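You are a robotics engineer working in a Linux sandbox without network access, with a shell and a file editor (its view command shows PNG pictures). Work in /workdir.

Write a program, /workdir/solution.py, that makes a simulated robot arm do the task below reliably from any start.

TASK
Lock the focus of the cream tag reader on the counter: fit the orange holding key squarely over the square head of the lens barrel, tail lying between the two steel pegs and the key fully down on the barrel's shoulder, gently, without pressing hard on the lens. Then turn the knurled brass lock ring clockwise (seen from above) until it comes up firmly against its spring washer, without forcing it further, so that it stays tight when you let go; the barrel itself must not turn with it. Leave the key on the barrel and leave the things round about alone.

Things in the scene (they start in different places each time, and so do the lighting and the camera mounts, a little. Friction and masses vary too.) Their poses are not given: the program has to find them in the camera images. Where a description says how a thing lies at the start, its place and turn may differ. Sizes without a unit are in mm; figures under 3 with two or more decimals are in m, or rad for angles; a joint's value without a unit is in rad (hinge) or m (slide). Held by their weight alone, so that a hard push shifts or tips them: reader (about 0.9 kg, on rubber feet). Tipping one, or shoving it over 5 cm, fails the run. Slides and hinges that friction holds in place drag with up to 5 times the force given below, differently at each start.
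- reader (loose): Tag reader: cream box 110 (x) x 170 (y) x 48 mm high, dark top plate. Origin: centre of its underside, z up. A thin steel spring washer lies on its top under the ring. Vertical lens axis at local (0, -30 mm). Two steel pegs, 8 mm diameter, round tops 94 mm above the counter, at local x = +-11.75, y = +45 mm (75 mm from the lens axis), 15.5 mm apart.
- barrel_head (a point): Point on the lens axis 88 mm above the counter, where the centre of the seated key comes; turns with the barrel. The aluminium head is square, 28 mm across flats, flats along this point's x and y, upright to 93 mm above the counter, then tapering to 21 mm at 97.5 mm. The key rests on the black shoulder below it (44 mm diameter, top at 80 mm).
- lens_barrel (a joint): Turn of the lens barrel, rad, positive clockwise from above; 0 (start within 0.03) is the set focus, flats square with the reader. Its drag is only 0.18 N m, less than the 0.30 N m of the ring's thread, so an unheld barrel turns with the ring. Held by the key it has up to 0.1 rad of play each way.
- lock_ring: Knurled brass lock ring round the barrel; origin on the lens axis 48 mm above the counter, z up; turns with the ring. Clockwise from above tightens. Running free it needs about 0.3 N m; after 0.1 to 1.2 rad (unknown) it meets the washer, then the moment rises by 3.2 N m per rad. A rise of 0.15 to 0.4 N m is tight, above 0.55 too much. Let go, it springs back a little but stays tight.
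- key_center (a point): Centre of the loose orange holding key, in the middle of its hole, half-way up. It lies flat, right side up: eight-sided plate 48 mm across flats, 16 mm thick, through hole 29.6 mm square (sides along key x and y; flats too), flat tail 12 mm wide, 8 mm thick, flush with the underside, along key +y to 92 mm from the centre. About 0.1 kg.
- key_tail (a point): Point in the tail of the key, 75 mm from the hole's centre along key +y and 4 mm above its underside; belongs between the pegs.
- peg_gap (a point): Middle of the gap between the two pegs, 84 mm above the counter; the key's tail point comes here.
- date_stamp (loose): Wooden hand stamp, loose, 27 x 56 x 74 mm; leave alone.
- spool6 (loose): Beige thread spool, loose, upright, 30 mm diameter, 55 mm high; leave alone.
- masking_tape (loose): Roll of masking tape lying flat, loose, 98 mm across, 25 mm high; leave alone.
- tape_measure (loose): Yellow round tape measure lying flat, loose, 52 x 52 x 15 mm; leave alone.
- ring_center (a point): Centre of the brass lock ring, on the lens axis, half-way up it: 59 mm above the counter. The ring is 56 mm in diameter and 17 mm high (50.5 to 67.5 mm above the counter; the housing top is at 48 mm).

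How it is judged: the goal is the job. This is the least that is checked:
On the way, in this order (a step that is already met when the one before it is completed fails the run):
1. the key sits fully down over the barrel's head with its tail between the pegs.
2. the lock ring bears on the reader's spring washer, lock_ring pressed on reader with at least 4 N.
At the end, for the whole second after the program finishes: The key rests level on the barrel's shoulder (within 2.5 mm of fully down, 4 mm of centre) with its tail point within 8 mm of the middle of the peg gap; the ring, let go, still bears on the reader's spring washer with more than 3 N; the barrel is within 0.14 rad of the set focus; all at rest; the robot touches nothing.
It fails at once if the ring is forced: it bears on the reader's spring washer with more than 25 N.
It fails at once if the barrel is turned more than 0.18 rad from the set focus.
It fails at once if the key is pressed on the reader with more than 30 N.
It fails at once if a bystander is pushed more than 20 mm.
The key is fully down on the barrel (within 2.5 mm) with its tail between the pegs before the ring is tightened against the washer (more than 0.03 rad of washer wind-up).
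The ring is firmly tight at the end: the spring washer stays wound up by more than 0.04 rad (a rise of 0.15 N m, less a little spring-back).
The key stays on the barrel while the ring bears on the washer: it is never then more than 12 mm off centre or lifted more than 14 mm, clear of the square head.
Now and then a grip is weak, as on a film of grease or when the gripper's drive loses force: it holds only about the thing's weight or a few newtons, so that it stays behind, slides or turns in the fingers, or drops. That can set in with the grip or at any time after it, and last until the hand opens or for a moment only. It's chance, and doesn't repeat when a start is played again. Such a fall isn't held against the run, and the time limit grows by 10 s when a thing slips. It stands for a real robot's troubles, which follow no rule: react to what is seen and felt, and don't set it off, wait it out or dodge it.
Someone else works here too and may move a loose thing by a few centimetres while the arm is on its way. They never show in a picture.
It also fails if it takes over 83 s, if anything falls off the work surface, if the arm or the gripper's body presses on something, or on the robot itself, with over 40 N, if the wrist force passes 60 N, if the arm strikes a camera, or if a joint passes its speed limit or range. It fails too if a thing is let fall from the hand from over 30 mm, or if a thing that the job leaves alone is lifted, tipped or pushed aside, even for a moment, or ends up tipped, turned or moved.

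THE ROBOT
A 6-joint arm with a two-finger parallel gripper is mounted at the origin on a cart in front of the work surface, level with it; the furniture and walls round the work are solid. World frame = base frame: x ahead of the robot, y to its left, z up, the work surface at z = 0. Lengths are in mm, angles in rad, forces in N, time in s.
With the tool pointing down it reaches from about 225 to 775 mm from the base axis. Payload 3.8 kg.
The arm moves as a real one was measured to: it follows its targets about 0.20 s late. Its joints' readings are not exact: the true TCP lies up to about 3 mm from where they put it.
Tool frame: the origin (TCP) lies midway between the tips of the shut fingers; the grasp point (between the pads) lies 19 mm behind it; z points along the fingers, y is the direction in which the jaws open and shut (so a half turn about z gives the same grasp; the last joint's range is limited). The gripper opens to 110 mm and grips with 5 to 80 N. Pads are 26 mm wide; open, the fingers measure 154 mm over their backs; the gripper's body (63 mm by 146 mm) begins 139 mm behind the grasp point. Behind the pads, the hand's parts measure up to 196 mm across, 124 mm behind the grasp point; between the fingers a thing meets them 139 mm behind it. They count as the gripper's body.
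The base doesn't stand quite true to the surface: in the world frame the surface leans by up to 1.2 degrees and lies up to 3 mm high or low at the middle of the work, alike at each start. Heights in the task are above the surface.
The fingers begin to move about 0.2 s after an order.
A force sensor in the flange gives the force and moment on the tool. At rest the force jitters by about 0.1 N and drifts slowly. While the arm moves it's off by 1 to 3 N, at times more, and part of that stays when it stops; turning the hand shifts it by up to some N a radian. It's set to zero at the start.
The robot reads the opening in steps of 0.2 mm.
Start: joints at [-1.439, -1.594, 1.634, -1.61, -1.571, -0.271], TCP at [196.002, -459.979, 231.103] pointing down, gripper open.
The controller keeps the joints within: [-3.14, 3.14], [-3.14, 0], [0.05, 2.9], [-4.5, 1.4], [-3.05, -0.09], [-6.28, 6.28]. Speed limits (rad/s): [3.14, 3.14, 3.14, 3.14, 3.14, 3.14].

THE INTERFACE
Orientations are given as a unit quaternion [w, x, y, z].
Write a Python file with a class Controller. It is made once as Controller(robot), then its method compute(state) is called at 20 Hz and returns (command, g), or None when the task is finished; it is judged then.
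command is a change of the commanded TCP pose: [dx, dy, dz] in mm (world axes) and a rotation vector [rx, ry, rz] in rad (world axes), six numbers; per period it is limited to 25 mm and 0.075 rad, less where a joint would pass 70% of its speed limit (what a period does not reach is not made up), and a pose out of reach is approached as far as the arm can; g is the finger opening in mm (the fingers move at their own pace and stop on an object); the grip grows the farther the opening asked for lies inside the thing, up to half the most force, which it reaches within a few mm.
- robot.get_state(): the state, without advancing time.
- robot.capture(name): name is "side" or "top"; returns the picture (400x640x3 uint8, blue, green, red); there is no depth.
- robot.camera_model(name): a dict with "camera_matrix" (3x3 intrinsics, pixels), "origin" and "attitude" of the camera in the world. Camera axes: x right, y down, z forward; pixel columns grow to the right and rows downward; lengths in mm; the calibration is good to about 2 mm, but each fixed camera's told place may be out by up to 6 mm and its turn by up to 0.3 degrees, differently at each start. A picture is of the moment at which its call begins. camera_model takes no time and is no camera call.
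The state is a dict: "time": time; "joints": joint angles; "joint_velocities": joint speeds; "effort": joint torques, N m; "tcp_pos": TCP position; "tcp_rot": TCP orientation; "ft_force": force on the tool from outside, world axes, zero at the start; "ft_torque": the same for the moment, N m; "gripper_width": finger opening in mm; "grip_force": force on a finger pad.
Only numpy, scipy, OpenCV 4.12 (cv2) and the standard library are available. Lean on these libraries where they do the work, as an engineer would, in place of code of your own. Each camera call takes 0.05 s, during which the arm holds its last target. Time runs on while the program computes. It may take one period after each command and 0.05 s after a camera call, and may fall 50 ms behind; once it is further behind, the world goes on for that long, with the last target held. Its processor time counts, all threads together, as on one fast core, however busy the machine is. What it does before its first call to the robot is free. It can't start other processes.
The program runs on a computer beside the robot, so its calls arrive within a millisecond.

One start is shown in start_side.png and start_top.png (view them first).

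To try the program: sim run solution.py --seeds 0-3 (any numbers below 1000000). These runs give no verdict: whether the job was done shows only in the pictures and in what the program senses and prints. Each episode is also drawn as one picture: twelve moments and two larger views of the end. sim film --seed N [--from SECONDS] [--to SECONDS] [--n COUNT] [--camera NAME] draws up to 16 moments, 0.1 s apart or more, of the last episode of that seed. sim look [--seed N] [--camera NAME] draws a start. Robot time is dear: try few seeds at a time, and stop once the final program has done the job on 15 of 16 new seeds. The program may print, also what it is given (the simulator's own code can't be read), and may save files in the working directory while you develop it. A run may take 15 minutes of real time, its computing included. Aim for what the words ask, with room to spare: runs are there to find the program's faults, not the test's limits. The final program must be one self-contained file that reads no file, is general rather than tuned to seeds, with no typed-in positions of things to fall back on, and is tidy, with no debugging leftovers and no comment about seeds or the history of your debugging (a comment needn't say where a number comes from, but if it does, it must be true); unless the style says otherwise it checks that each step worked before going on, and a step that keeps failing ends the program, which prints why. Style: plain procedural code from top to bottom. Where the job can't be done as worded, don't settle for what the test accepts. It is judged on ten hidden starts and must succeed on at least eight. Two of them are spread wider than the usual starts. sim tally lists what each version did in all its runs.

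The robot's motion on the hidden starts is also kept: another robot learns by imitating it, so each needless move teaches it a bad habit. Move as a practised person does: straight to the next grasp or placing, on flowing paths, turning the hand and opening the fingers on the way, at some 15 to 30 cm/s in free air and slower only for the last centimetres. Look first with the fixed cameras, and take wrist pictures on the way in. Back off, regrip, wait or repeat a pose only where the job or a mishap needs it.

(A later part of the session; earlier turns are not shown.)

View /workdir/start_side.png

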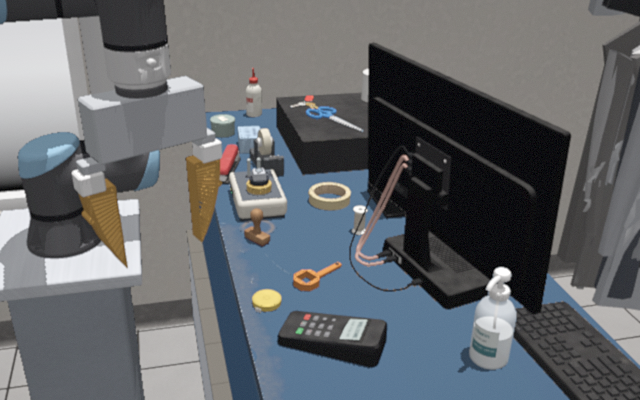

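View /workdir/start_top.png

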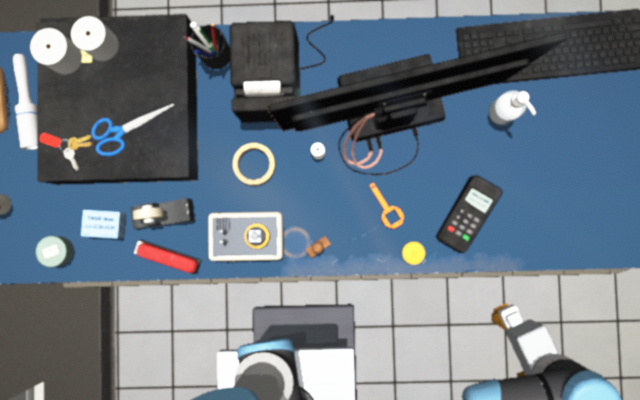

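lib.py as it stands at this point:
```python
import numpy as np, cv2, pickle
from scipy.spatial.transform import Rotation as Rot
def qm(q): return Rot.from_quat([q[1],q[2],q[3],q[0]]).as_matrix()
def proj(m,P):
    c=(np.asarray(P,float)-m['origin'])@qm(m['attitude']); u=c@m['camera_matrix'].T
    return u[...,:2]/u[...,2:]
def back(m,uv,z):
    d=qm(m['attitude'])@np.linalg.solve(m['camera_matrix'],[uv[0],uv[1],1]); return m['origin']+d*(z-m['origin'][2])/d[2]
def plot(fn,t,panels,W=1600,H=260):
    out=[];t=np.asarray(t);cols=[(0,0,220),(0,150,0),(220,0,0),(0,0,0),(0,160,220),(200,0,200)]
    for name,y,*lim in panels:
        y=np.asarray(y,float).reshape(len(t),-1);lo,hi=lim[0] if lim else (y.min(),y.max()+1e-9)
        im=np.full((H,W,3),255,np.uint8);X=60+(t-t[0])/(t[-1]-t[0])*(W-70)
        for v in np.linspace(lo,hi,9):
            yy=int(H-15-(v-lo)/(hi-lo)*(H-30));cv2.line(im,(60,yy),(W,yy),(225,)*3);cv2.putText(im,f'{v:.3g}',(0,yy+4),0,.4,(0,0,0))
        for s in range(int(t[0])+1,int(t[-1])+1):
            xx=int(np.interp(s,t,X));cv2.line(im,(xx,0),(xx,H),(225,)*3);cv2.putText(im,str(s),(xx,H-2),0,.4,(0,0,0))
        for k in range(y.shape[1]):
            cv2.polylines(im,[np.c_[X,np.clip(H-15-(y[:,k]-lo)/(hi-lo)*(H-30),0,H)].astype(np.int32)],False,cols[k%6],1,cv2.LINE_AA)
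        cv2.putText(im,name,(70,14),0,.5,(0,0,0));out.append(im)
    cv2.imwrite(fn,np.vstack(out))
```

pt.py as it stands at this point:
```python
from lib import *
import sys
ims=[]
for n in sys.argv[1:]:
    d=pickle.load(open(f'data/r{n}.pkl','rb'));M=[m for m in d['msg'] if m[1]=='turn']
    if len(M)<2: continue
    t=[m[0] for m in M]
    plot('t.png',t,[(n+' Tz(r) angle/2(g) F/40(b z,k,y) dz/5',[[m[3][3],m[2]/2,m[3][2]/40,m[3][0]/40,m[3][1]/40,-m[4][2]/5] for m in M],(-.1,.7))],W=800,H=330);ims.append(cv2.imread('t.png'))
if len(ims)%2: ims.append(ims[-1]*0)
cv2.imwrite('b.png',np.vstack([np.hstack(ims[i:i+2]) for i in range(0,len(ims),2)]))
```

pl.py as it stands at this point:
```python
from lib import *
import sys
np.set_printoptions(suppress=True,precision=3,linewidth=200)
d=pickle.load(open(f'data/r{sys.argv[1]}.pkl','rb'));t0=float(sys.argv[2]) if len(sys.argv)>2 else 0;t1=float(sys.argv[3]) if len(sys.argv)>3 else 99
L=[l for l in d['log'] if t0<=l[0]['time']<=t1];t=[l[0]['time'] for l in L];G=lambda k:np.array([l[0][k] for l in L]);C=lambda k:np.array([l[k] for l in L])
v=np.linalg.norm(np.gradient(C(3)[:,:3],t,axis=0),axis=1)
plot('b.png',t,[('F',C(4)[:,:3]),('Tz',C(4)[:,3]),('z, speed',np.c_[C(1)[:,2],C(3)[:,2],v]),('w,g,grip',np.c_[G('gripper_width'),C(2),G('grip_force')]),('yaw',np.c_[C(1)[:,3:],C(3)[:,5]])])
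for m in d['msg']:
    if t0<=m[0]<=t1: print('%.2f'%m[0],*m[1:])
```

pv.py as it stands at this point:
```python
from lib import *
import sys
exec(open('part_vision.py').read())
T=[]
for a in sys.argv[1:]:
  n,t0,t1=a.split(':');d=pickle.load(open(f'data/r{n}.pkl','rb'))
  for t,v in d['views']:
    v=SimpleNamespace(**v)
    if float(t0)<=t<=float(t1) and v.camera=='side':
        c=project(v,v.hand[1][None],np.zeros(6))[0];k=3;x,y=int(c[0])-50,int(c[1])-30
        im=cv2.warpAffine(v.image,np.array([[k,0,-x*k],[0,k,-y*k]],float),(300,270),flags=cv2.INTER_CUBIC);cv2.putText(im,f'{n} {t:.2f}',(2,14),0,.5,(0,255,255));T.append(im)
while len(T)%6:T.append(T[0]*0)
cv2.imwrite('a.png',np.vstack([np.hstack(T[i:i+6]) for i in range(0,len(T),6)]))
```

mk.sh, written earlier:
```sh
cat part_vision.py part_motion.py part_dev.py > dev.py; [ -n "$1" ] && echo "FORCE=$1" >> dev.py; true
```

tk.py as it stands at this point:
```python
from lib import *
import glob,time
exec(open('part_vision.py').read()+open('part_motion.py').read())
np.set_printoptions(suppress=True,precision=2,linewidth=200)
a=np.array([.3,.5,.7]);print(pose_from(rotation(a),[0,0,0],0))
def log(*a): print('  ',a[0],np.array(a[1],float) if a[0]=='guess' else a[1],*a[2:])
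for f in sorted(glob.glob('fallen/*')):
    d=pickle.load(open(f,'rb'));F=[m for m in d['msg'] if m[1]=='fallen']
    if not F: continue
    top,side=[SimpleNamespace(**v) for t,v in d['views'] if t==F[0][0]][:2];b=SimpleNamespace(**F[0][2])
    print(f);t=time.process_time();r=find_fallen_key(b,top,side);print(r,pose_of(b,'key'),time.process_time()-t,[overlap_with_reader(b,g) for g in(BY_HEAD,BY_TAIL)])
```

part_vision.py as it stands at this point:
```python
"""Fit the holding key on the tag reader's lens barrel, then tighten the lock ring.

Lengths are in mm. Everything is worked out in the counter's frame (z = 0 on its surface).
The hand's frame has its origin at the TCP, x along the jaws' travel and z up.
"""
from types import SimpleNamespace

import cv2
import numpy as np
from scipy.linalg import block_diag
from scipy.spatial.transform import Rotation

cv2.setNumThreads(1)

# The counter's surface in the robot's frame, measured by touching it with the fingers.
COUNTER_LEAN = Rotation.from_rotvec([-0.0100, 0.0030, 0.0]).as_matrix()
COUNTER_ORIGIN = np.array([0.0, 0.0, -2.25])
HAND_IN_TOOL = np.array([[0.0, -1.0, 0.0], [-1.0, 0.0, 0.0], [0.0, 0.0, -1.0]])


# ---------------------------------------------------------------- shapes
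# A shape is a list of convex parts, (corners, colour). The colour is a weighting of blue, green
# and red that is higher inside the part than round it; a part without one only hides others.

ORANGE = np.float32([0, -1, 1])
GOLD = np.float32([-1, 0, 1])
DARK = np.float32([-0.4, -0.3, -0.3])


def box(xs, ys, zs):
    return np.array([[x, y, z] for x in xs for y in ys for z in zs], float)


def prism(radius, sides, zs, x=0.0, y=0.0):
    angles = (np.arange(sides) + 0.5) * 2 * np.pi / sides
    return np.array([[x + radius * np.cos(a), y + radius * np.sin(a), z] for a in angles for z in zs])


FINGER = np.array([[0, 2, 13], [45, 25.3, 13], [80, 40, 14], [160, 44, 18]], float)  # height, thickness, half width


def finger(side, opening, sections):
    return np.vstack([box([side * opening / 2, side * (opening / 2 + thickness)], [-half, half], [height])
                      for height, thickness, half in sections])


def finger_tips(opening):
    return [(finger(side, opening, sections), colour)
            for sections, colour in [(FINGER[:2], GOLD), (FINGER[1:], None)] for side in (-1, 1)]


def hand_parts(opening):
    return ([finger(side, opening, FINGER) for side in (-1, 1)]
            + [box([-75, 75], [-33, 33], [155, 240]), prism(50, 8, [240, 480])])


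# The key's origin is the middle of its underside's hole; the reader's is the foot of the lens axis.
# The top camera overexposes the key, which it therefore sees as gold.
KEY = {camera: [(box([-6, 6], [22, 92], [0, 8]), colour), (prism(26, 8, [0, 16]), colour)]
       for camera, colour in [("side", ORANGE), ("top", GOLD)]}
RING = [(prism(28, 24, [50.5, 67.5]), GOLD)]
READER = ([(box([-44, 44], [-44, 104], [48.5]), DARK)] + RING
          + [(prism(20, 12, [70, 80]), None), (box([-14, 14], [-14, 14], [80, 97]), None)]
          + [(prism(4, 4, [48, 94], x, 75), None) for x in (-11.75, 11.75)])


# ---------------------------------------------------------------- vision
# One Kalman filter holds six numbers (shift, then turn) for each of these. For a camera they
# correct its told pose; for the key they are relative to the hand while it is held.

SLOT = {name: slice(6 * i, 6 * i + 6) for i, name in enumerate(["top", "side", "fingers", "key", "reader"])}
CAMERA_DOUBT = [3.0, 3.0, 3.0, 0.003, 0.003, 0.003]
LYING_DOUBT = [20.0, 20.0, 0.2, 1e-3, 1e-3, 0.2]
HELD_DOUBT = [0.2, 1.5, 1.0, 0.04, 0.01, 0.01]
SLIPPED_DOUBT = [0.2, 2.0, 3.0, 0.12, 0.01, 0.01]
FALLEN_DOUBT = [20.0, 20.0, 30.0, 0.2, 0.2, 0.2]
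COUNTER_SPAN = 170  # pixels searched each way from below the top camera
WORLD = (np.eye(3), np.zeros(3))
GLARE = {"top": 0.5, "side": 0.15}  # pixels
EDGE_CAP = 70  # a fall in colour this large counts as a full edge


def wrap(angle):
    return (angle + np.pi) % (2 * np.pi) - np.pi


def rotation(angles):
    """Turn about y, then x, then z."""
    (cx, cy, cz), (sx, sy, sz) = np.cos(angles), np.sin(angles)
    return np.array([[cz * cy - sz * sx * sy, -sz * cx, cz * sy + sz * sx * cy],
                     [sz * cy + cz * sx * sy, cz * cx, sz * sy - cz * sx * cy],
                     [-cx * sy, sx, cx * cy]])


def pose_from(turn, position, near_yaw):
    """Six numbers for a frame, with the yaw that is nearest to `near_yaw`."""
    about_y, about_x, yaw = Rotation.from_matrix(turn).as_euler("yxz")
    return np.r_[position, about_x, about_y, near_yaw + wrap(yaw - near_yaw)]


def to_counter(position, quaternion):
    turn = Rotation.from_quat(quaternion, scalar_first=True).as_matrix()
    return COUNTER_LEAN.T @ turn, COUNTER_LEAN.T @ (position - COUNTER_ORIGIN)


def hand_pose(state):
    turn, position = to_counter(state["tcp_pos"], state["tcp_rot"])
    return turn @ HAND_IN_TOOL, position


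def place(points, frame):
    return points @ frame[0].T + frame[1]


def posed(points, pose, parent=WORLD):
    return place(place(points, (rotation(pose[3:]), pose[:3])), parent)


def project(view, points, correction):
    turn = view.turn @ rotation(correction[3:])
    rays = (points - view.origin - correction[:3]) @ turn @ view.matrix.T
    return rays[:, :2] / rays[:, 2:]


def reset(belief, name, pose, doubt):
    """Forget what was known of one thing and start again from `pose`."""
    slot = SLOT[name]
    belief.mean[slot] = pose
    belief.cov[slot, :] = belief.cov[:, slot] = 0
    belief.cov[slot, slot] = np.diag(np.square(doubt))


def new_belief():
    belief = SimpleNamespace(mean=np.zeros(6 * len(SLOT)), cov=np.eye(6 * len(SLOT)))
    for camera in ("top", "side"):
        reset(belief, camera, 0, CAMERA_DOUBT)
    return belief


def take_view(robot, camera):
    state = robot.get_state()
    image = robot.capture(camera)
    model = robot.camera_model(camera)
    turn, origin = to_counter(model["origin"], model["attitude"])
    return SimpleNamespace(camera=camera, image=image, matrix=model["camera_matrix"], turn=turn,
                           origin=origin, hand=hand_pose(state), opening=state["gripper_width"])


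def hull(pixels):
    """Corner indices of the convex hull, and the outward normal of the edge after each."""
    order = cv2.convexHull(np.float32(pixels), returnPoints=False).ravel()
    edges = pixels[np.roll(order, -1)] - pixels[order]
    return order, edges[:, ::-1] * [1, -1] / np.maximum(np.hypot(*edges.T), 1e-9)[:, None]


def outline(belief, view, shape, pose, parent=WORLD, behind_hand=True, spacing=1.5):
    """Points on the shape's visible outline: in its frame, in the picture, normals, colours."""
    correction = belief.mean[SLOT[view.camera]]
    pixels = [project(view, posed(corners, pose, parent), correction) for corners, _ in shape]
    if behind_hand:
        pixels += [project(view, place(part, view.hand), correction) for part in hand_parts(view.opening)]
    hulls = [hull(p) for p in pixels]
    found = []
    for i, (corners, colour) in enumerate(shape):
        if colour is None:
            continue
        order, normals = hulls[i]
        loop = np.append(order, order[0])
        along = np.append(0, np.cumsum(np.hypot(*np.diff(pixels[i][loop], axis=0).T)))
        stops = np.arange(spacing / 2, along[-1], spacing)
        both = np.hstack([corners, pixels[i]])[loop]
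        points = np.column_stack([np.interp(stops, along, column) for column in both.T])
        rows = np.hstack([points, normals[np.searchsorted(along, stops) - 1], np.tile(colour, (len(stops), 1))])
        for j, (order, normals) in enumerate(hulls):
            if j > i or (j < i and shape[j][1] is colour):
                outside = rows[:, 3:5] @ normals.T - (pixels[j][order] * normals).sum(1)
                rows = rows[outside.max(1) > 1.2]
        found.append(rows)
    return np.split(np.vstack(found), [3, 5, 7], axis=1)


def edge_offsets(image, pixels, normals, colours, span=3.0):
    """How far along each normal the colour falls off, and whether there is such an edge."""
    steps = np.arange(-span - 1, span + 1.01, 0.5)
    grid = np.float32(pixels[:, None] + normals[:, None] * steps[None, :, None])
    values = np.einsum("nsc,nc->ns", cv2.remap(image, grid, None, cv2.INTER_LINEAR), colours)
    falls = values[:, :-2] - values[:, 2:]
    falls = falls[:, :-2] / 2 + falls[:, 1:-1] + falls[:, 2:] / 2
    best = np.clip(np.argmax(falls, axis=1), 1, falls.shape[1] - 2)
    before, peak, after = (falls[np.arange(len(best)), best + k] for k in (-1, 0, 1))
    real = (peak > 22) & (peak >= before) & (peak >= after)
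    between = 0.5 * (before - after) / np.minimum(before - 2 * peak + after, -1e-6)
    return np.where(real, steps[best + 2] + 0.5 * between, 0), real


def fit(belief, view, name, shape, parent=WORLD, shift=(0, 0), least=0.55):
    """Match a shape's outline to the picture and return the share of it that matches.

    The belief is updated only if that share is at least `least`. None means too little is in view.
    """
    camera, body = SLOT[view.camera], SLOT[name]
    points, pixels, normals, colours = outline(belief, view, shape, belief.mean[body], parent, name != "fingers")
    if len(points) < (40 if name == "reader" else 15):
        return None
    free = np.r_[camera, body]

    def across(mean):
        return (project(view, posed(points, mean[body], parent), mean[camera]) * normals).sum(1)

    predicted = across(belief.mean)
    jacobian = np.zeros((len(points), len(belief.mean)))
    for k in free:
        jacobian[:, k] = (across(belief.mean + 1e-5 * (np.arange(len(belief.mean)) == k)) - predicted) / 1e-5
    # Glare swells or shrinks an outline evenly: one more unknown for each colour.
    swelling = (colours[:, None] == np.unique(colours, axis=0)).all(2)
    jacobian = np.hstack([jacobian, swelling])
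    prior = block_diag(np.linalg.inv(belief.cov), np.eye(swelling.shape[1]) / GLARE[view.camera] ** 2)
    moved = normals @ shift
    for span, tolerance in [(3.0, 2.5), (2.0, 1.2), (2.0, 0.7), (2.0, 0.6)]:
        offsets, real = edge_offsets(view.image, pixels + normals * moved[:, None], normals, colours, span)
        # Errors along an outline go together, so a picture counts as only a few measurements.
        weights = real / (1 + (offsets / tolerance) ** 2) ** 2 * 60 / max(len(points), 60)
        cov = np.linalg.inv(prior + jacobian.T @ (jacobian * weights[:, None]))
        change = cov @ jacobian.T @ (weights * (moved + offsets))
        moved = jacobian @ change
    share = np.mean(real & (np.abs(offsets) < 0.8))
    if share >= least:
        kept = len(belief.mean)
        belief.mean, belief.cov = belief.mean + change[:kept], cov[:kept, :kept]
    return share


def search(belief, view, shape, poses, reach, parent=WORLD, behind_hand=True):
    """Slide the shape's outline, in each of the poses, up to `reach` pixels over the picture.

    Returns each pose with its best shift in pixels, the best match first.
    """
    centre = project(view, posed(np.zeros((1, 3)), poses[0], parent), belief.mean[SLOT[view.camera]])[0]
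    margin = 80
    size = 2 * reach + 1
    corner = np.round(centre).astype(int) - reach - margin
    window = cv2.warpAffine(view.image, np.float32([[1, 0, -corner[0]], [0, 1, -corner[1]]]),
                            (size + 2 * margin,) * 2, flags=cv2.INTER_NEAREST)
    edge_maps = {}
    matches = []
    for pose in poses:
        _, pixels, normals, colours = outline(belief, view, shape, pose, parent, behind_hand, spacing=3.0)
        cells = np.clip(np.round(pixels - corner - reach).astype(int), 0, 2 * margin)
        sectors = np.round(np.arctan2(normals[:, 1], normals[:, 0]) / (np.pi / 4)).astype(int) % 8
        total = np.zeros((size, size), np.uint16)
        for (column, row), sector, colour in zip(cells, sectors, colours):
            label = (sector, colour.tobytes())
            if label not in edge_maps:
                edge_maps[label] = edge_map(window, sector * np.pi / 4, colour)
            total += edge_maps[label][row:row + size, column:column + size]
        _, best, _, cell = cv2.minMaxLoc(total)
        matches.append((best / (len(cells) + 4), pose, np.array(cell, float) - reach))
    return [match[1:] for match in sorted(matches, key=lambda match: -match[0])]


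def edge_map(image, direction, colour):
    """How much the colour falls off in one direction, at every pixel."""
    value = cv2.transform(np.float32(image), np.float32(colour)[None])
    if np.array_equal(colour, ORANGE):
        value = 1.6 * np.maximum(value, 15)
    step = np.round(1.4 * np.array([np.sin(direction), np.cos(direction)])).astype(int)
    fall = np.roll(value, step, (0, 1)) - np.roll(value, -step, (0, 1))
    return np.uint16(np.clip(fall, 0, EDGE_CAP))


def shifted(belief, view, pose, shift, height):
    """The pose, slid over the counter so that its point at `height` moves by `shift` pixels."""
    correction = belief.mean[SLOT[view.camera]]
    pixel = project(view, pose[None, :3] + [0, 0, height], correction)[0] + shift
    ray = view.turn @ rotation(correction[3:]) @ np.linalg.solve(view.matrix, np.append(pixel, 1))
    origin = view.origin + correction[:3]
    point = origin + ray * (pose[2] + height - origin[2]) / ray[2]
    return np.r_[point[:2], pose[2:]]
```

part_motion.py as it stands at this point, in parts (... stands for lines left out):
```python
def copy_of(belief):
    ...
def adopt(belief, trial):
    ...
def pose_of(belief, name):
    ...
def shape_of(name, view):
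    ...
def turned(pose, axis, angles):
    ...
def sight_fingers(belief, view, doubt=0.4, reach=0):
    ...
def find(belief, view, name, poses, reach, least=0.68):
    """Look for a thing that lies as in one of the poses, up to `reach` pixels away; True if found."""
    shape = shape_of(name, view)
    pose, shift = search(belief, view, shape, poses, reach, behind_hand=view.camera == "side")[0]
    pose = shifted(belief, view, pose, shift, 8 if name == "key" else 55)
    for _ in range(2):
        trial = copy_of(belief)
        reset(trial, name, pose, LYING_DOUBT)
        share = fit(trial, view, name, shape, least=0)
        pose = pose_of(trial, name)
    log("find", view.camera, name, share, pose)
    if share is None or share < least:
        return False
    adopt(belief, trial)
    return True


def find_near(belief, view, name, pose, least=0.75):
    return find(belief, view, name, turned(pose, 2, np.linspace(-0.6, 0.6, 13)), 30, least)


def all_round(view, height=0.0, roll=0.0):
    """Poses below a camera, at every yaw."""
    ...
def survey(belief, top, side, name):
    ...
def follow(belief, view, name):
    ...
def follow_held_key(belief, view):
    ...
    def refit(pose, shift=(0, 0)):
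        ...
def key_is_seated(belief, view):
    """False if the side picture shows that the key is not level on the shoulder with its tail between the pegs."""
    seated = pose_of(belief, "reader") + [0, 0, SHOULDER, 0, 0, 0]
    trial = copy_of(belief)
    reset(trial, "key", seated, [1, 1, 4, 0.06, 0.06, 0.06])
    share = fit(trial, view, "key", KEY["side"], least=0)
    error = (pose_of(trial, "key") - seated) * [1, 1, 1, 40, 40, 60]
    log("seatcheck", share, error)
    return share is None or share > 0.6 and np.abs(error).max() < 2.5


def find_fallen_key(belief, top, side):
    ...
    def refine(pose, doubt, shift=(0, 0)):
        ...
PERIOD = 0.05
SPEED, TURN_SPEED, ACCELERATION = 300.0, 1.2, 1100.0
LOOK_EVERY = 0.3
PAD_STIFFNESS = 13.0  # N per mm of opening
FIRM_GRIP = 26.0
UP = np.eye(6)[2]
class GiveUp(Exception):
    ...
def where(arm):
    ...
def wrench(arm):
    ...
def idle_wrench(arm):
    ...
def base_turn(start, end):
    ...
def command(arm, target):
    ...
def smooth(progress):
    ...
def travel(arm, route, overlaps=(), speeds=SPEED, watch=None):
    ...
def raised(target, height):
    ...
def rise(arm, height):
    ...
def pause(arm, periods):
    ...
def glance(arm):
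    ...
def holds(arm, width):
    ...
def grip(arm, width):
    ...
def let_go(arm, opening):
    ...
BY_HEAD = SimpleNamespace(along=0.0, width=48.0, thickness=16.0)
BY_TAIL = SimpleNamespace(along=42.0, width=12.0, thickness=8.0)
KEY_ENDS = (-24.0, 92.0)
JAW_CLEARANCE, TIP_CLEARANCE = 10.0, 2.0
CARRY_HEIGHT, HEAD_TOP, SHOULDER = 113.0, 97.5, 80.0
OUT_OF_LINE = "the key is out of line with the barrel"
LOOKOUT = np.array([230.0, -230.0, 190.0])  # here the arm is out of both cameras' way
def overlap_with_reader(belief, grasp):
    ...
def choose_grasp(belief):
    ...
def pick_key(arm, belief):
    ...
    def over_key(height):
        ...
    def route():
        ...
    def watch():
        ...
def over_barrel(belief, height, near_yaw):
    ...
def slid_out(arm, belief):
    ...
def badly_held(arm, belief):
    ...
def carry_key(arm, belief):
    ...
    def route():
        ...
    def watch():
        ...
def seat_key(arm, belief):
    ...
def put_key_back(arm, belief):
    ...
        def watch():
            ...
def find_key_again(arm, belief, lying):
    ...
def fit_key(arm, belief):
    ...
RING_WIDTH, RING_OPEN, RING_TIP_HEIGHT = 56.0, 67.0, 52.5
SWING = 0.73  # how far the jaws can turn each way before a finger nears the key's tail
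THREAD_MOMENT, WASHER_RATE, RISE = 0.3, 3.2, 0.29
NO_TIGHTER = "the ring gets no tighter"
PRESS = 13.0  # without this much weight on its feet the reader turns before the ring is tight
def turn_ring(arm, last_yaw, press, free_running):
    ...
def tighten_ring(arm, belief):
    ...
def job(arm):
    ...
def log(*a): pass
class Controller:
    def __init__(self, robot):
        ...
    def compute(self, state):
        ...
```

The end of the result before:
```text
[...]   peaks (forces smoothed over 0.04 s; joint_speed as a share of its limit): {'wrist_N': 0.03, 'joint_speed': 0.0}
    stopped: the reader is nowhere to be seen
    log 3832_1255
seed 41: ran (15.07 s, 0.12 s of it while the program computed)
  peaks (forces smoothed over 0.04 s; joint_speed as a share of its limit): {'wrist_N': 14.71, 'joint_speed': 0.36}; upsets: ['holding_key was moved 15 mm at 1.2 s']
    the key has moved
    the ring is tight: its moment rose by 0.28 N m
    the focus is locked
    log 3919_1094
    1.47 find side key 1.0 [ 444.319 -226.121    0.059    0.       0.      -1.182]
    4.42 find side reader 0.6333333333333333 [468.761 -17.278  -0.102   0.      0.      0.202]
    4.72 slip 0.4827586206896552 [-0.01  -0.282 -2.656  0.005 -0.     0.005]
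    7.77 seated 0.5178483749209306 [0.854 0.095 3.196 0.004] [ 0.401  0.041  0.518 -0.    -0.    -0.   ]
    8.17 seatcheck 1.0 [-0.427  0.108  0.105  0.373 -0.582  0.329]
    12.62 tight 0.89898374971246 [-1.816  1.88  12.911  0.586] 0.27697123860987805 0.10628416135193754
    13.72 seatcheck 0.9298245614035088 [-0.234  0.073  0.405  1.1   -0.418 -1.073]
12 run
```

```bash
cd /workdir; grep -A8 -E "seed (31|40):" out.txt | grep find; python3 - <<'E'
from lib import *
T=[]
for n in('3836_933','3832_1255'):
    V=[v for t,v in pickle.load(open(f'data/r{n}.pkl','rb'))['views']]
    T.append(np.hstack([cv2.resize(V[0]['image'][110:290,170:440],None,fx=3,fy=3,interpolation=cv2.INTER_CUBIC),cv2.resize(V[1]['image'][130:310,170:420],None,fx=3,fy=3,interpolation=cv2.INTER_CUBIC)]))
cv2.imwrite('a.png',np.vstack(T))
E
```

View /workdir/a.png

```text
    0.00 find top key 1.0 [ 549.758 -278.3     -0.      -0.       0.      -1.988]
    0.00 find top reader 0.5360824742268041 [200.422 -51.004  -0.001  -0.      0.     -3.139]
    0.00 find top key 1.0 [ 406.96  -179.15     0.001   -0.       0.      -1.859]
    0.00 find top reader 0.4365482233502538 [ 365.431 -304.491   -0.002   -0.      -0.      -0.006]
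```

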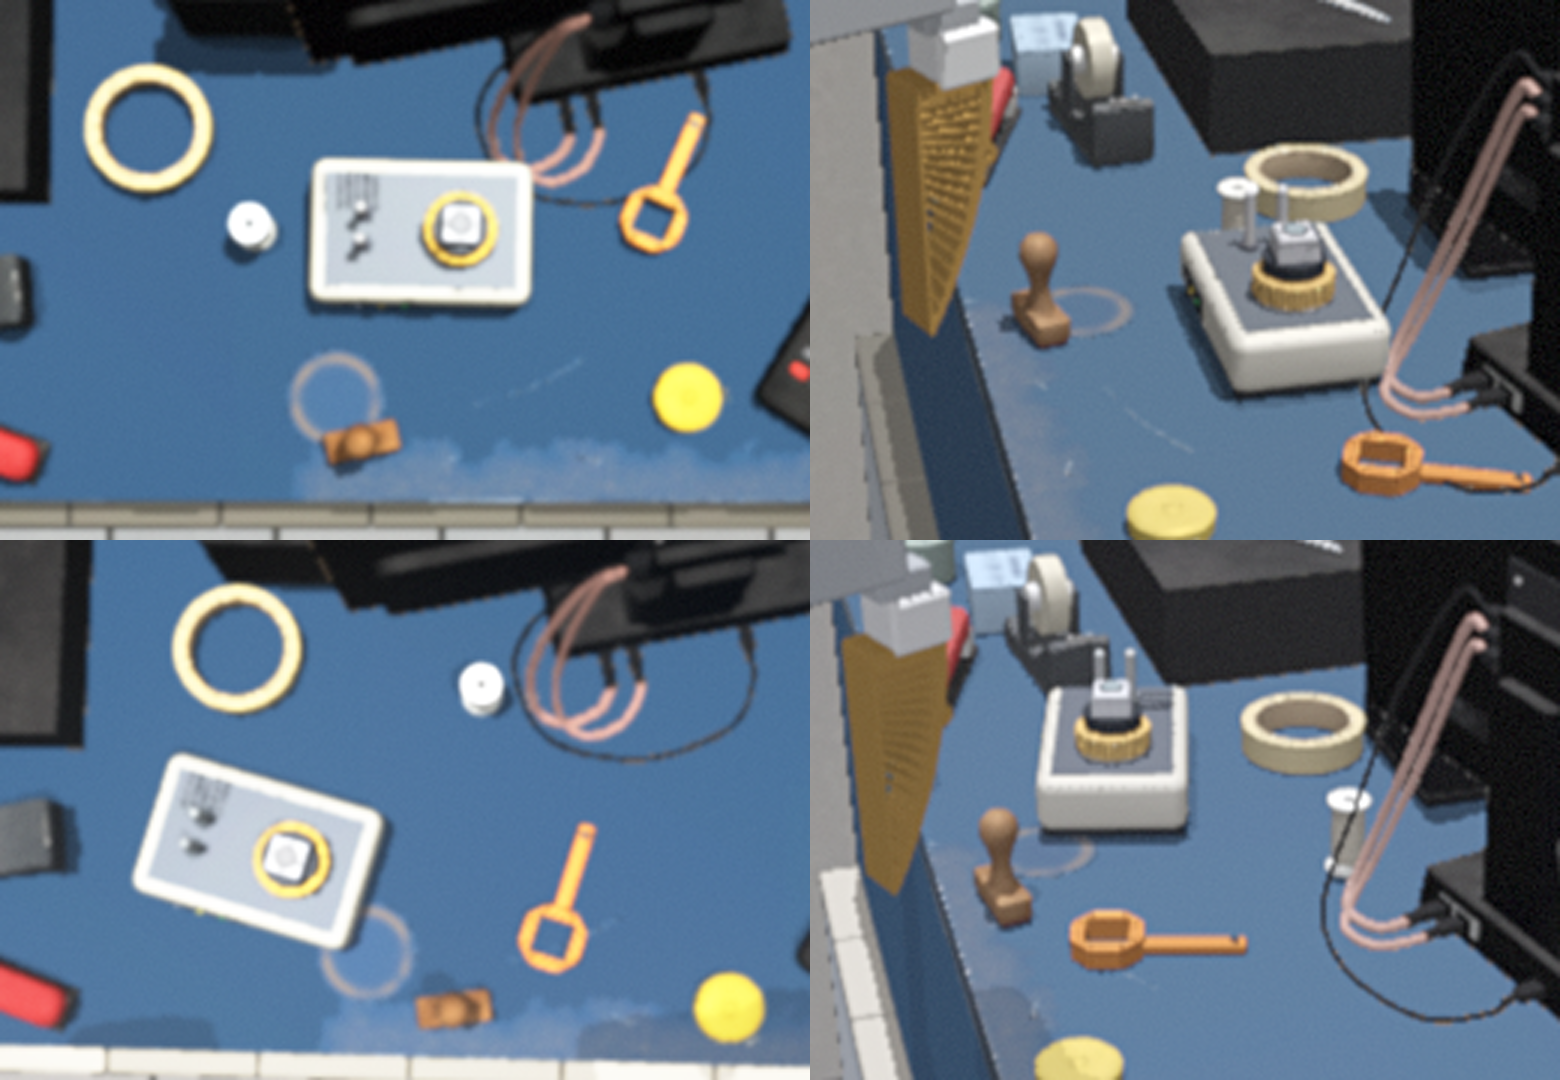

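```bash
cd /workdir; python3 - <<'E'
s=open('part_vision.py').read()
s=s.replace("DARK = np.float32([-0.4, -0.3, -0.3])","BRIGHT = np.float32([0.2, 0.4, 0.4])\nDARK = np.float32([-0.6, -0.5, -0.5])")
a=s.index("RING = [");b=s.index("# ------",a)
s=s[:a]+'''READER = [(box([-44, 44], [-44, 104], [48.5]), DARK),  # top plate
          (prism(28, 24, [50.5, 67.5]), GOLD),  # ring
          (prism(20, 12, [70, 80]), None), (box([-14, 14], [-14, 14], [80, 97]), None),  # barrel
          (prism(4, 4, [48, 94], -11.75, 75), None), (prism(4, 4, [48, 94], 11.75, 75), None)]  # pegs
HOUSING = [(box([-55, 55], [-55, 115], [42]), BRIGHT)]  # too rounded to measure by, but easy to spot


'''+s[b:]
open('part_vision.py','w').write(s)
s=open('part_motion.py').read()
s=s.replace('''    pose, shift = search(belief, view, shape, poses, reach, behind_hand=view.camera == "side")[0]
''','''    sought = HOUSING + shape if (name, view.camera) == ("reader", "top") else shape
    pose, shift = search(belief, view, sought, poses, reach, behind_hand=view.camera == "side")[0]
''')
s=s.replace("[1, 1, 1, 40, 40, 60]","[1, 1, 1, 28, 28, 22]").replace("np.abs(error).max() < 2.5","np.abs(error).max() < 2.3")
open('part_motion.py','w').write(s)
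E
cat > ts.py <<'E'
from lib import *
import glob,time
from multiprocessing import Pool
exec(open('part_vision.py').read()+open('part_motion.py').read())
np.set_printoptions(suppress=True,precision=2,linewidth=200)
class FR:
    def __init__(s,d): s.d=d
    def get_state(s): return s.d['st']
    def capture(s,n): return s.d[n][0]
    def camera_model(s,n): return s.d[n+'_m']
def one(f):
    d=pickle.load(open(f,'rb'))
    V=[take_view(FR(d),n) for n in('top','side')] if '/p' in f else [SimpleNamespace(**v) for t,v in d['views'][:2]]
    ims=[v.image for v in V];out=[]
    for g in(1,1.15,.55):
        for v,im in zip(V,ims): v.image=np.uint8(np.clip(im*float(g),0,255))
        b=new_belief();sight_fingers(b,V[1],2.,9);ok=[survey(b,*V,n) for n in('key','reader')]
        out.append((all(ok),np.r_[pose_of(b,'key')[:2],pose_of(b,'reader')[:2]]))
    return f,[o[0] for o in out],[np.abs(o[1]-out[0][1]).max().round(1) for o in out]
with Pool(4) as p: R=p.map(one,sorted(glob.glob('data/[pr]*.pkl')))
for r in R:
    if not all(r[1]) or max(r[2])>1: print(r)
print(len(R))
E
python3 ts.py
```

```text
('data/p1.pkl', [True, False, True], [np.float64(0.0), np.float64(494.6), np.float64(0.0)])
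('data/r3836_933.pkl', [True, False, True], [np.float64(0.0), np.float64(527.8), np.float64(0.1)])
('data/r4138_1083.pkl', [True, False, True], [np.float64(0.0), np.float64(494.6), np.float64(0.0)])
44
```

```bash
cd /workdir; python3 - <<'E'
s=open('part_motion.py').read()
def rep(a,b,new):
    global s
    i=s.index(a);j=s.index(b,i+1);s=s[:i]+new+s[j:]
rep("def find(","def find_near",'''def settle(belief, view, name, shape, pose, least):
    """Fit a lying thing afresh, starting from a rough pose; True if enough of it matches."""
    for _ in range(2):
        trial = copy_of(belief)
        reset(trial, name, pose, LYING_DOUBT)
        share = fit(trial, view, name, shape, least=0)
        pose = pose_of(trial, name)
    log("find", view.camera, name, share, pose)
    if share is None or share < least:
        return False
    adopt(belief, trial)
    return True


def find(belief, view, name, poses, reach, least=0.68):
    """Look for a thing that lies as in one of the poses, up to `reach` pixels away; True if found."""
    shape = shape_of(name, view)
    housing = HOUSING if (name, view.camera) == ("reader", "top") else []
    pose, shift = search(belief, view, housing + shape, poses, reach, behind_hand=view.camera == "side")[0]
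    pose = shifted(belief, view, pose, shift, 8 if name == "key" else 55)
    if settle(belief, view, name, shape, pose, least):
        return True
    # Glare can wash out the reader's top plate; its housing then stands in for it.
    return bool(housing) and settle(belief, view, name, housing + shape[1:], pose, least)


''')
open('part_motion.py','w').write(s)
E
python3 ts.py
F="drawn|0.00 find|printed|seatcheck|find side reader"
sh mk.sh "dict(when=(-0.1,0.15),dur=[0.15,1.0],g=48.3)"; sim run dev.py --seeds 31,40 | grep -v -E "$F"
sh mk.sh "dict(when=(0.3,1.6),dur=[0.15,3.0],g=56.2,at=53)"; sim run dev.py --seeds 50-52 | tee out.txt| grep -v -E "$F";python3 pt.py $(awk '$1=="log"{print $2}' out.txt)
sh mk.sh; echo "choose_grasp=lambda b: BY_TAIL" >> dev.py;  sim run dev.py --seeds 53-54 | grep -v -E "$F"
```

View /workdir/b.png

```text
44
seed 31: ran (20.59 s, 0.29 s of it while the program computed)
  peaks (forces smoothed over 0.04 s; joint_speed as a share of its limit): {'wrist_N': 12.87, 'joint_speed': 0.38}; upsets: ['holding_key was moved 18 mm at 1.7 s']
    the key has moved
    the grip is weak: looking for the key again
    the grip is weak: looking for the key again
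    the key is out of line with the barrel: lining it up again
    the ring is tight: its moment rose by 0.27 N m
    the focus is locked
    log 3836_933
    1.94 find side key 0.98989898989899 [ 541.846 -263.924    0.061    0.       0.      -1.988]
    3.49 force at 3.581793573283853 0.15
    4.04 trouble the grip is weak
    4.59 find side key 0.9772727272727273 [ 542.189 -264.928    0.015    0.       0.      -1.981]
    5.99 trouble the grip is weak
    6.89 find side key 0.9655172413793104 [ 541.814 -265.904    0.021    0.       0.      -1.971]
    13.49 seated 0.3005799209800841 [ 1.053  1.519  2.575 -0.048] [ 0.243  1.007  0.301  0.001 -0.    -0.003]
    18.14 tight 0.7960722349841856 [-1.543  2.255 13.197  0.6  ] 0.27384348737989317 0.1081196988474852
seed 40: ran (16.75 s, 0.3 s of it while the program computed)
  peaks (forces smoothed over 0.04 s; joint_speed as a share of its limit): {'wrist_N': 14.94, 'joint_speed': 0.36}
    the grip is weak: looking for the key again
    the ring is tight: its moment rose by 0.27 N m
    the focus is locked
    log 3832_1255
    3.35 force at 3.3204348236997037 1.0
    3.70 trouble the grip is weak
    4.45 find side key 0.9878048780487805 [ 412.569 -180.873    0.02    -0.       0.      -1.824]
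    10.85 seated -0.5838354648438013 [-0.634  0.905  3.553 -0.011] [-0.048  1.13  -0.584 -0.     0.     0.   ]
    14.30 tight 0.3742219199500908 [-2.302  1.751 12.299  0.58 ] 0.2666452431410686 0.09140781336048356
2 run
seed 50: ran (17.92 s, 0.28 s of it while the program computed)
  peaks (forces smoothed over 0.04 s; joint_speed as a share of its limit): {'wrist_N': 14.85, 'joint_speed': 0.36}
    the fingers slip on the ring: taking a new grip
    the ring is tight: its moment rose by 0.27 N m
    the focus is locked
    log 4128_990
    8.78 seated -0.22255242661576347 [-0.639 -0.012  4.648 -0.029] [ 0.016 -0.007 -0.223  0.    -0.    -0.   ]
    10.68 force at 11.894893341191516 0.15
    12.57 trouble the fingers slip on the ring
    15.47 tight 0.6501785489598997 [-2.077  2.024 11.954  0.579] 0.27087857430130324 0.09940884541037817
seed 51: ran (16.97 s, 0.78 s of it while the program computed)
  peaks (forces smoothed over 0.04 s; joint_speed as a share of its limit): {'wrist_N': 13.51, 'joint_speed': 0.36}
    the fingers slip on the ring: taking a new grip
    the ring is tight: its moment rose by 0.27 N m
    the focus is locked
    log 3953_961
    4.62 slip 0.6923076923076923 [-0.017 -1.022 -0.68   0.001 -0.001  0.004]
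    7.97 seated 0.332214182362776 [-0.663  0.235  5.074  0.006] [ 0.068  0.041  0.332 -0.001 -0.     0.   ]
    9.87 force at 10.39579132495611 0.15
    11.07 trouble the fingers slip on the ring
    14.47 tight 0.8249765422900572 [-0.272  1.963 13.031  0.57 ] 0.26844929314889465 0.10496441907510407
seed 52: ran (16.86 s, 0.31 s of it while the program computed)
  peaks (forces smoothed over 0.04 s; joint_speed as a share of its limit): {'wrist_N': 15.75, 'joint_speed': 0.36}
    the fingers slip on the ring: taking a new grip
    the ring is tight: its moment rose by 0.27 N m
    the focus is locked
    log 4029_1000
    8.06 seated 0.22036805712554042 [-0.772  1.031  4.911  0.014] [-0.025 -0.018  0.22  -0.     0.     0.   ]
    9.96 force at 11.085607596284607 0.15
    11.76 trouble the fingers slip on the ring
    14.41 tight 0.5542638481136992 [-2.322  1.899 12.737  0.582] 0.26770822053497656 0.09779035142301884
3 run
seed 53: ran (16.07 s, 0.47 s of it while the program computed)
  peaks (forces smoothed over 0.04 s; joint_speed as a share of its limit): {'wrist_N': 15.29, 'joint_speed': 0.36}
    the ring is tight: its moment rose by 0.27 N m
    the focus is locked
    log 3916_1316
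    9.47 seated -0.5212602855870756 [0.1   1.18  2.914 0.037] [ 1.439  0.588 -0.521  0.    -0.     0.01 ]
    13.62 tight 0.4890857640021662 [-2.88   1.491 12.213  0.581] 0.27295469124634175 0.09546245305723489
seed 54: ran (15.57 s, 0.33 s of it while the program computed)
  peaks (forces smoothed over 0.04 s; joint_speed as a share of its limit): {'wrist_N': 15.49, 'joint_speed': 0.36}; upsets: ['holding_key was moved 30 mm at 1.9 s']
    the key has moved
    the ring is tight: its moment rose by 0.28 N m
    the focus is locked
    log 4004_972
    1.93 find side key 0.978494623655914 [ 464.879 -239.382    0.055    0.       0.      -1.627]
    5.03 slip 0.7358490566037735 [  0.018 -42.319  -1.548  -0.011   0.      0.006]
    8.72 seated -0.7532703817580426 [0.525 0.019 2.991 0.026] [ 0.528  0.044 -0.753 -0.    -0.001  0.003]
    13.12 tight 0.6210761206126377 [-2.388  2.05  12.761  0.593] 0.28282229184513724 0.09662410446818062
2 run
```

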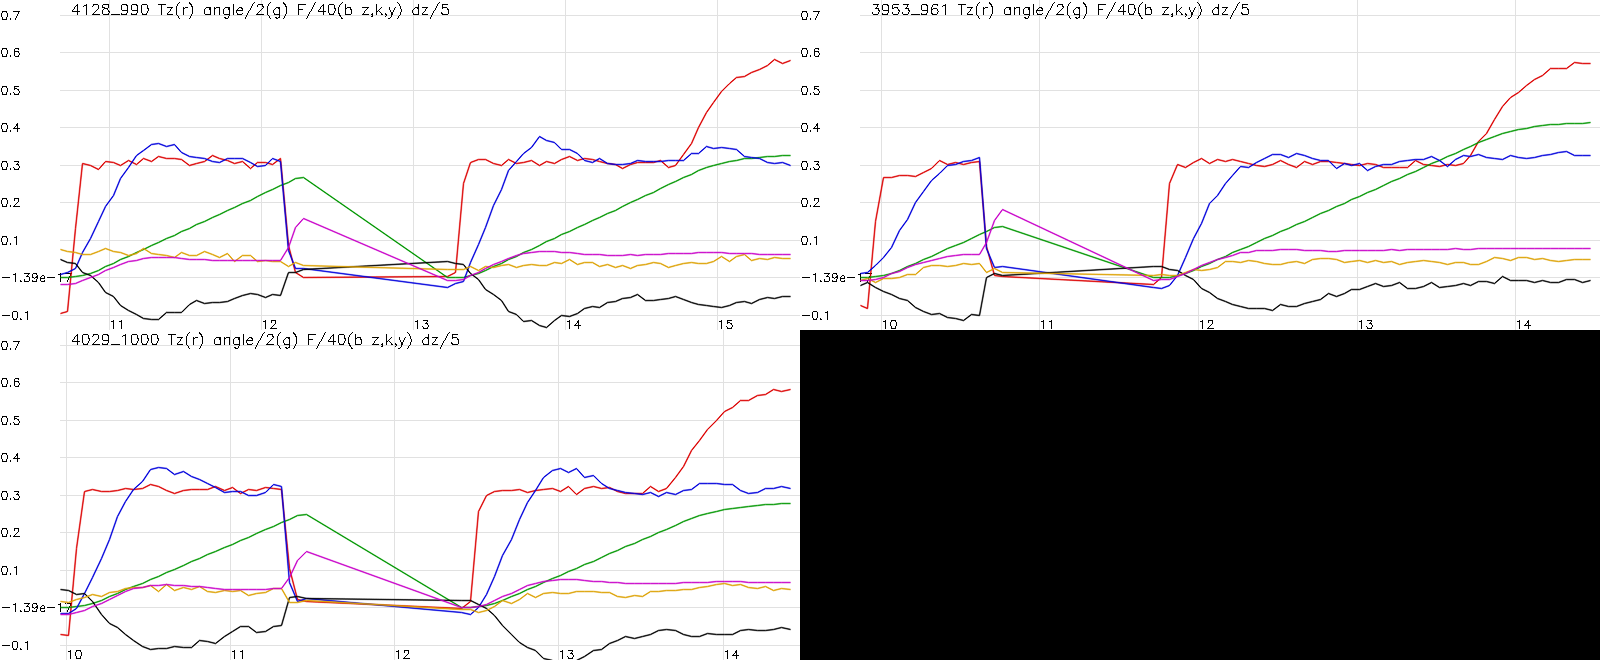

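```bash
cd /workdir; python3 pl.py 3836_933 | awk '$1>7 && $1<14' | grep -v turn; python3 pv.py 3836_933:7.5:13.9
```

View /workdir/b.png

View /workdir/a.png

```text
7.99 held 0.958904109589041 [ 0.002  0.275 -2.496  0.003  0.    -0.   ]
7.99 follow reader 0.875
8.29 held 0.9315068493150684 [ 0.007  0.224 -2.81   0.005 -0.    -0.001]
8.29 follow reader 0.8804347826086957
8.59 held 0.881578947368421 [ 0.009  0.976 -3.089  0.012 -0.    -0.   ]
8.59 follow reader 0.8990825688073395
8.89 held 0.9125 [ 0.009  0.934 -2.293 -0.    -0.001 -0.001]
8.89 follow reader 0.9
9.19 held 0.8769230769230769 [ 0.01   0.385 -2.185  0.002 -0.001 -0.001]
9.19 follow reader 0.8141592920353983
9.49 held 0.82 [ 0.009  0.238 -2.224  0.003 -0.001 -0.001]
9.49 follow reader 0.8034188034188035
9.79 held 0.90625 [ 0.009  0.814 -2.703  0.003 -0.001 -0.001]
9.79 follow reader 0.8145161290322581
10.09 held 1.0 [ 0.007  0.459 -3.005 -0.037 -0.002  0.   ]
10.09 follow reader 0.8548387096774194
10.39 held 0.9487179487179487 [ 0.012  0.37  -3.174 -0.03  -0.002 -0.   ]
10.39 follow reader 0.9112903225806451
10.69 held 1.0 [ 0.019  0.255 -2.957 -0.048 -0.002 -0.001]
10.69 follow reader 0.9112903225806451
10.99 held 0.96 [ 0.019  0.317 -2.635 -0.043 -0.002 -0.002]
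10.99 follow reader 0.9354838709677419
11.29 held 1.0 [ 0.02   0.223 -3.065 -0.031 -0.002 -0.002]
11.29 follow reader 0.943089430894309
11.59 held 0.96 [ 0.01   0.409 -2.91  -0.024 -0.003 -0.002]
11.59 follow reader 0.943089430894309
11.89 held 0.88 [ 0.015  0.183 -3.235 -0.036 -0.003 -0.003]
11.89 follow reader 0.943089430894309
13.49 seated 0.3005799209800841 [ 1.053  1.519  2.575 -0.048] [ 0.243  1.007  0.301  0.001 -0.    -0.003]
13.89 seatcheck 0.875 [-0.231  0.05  -1.04   0.321 -0.308 -0.216]
```

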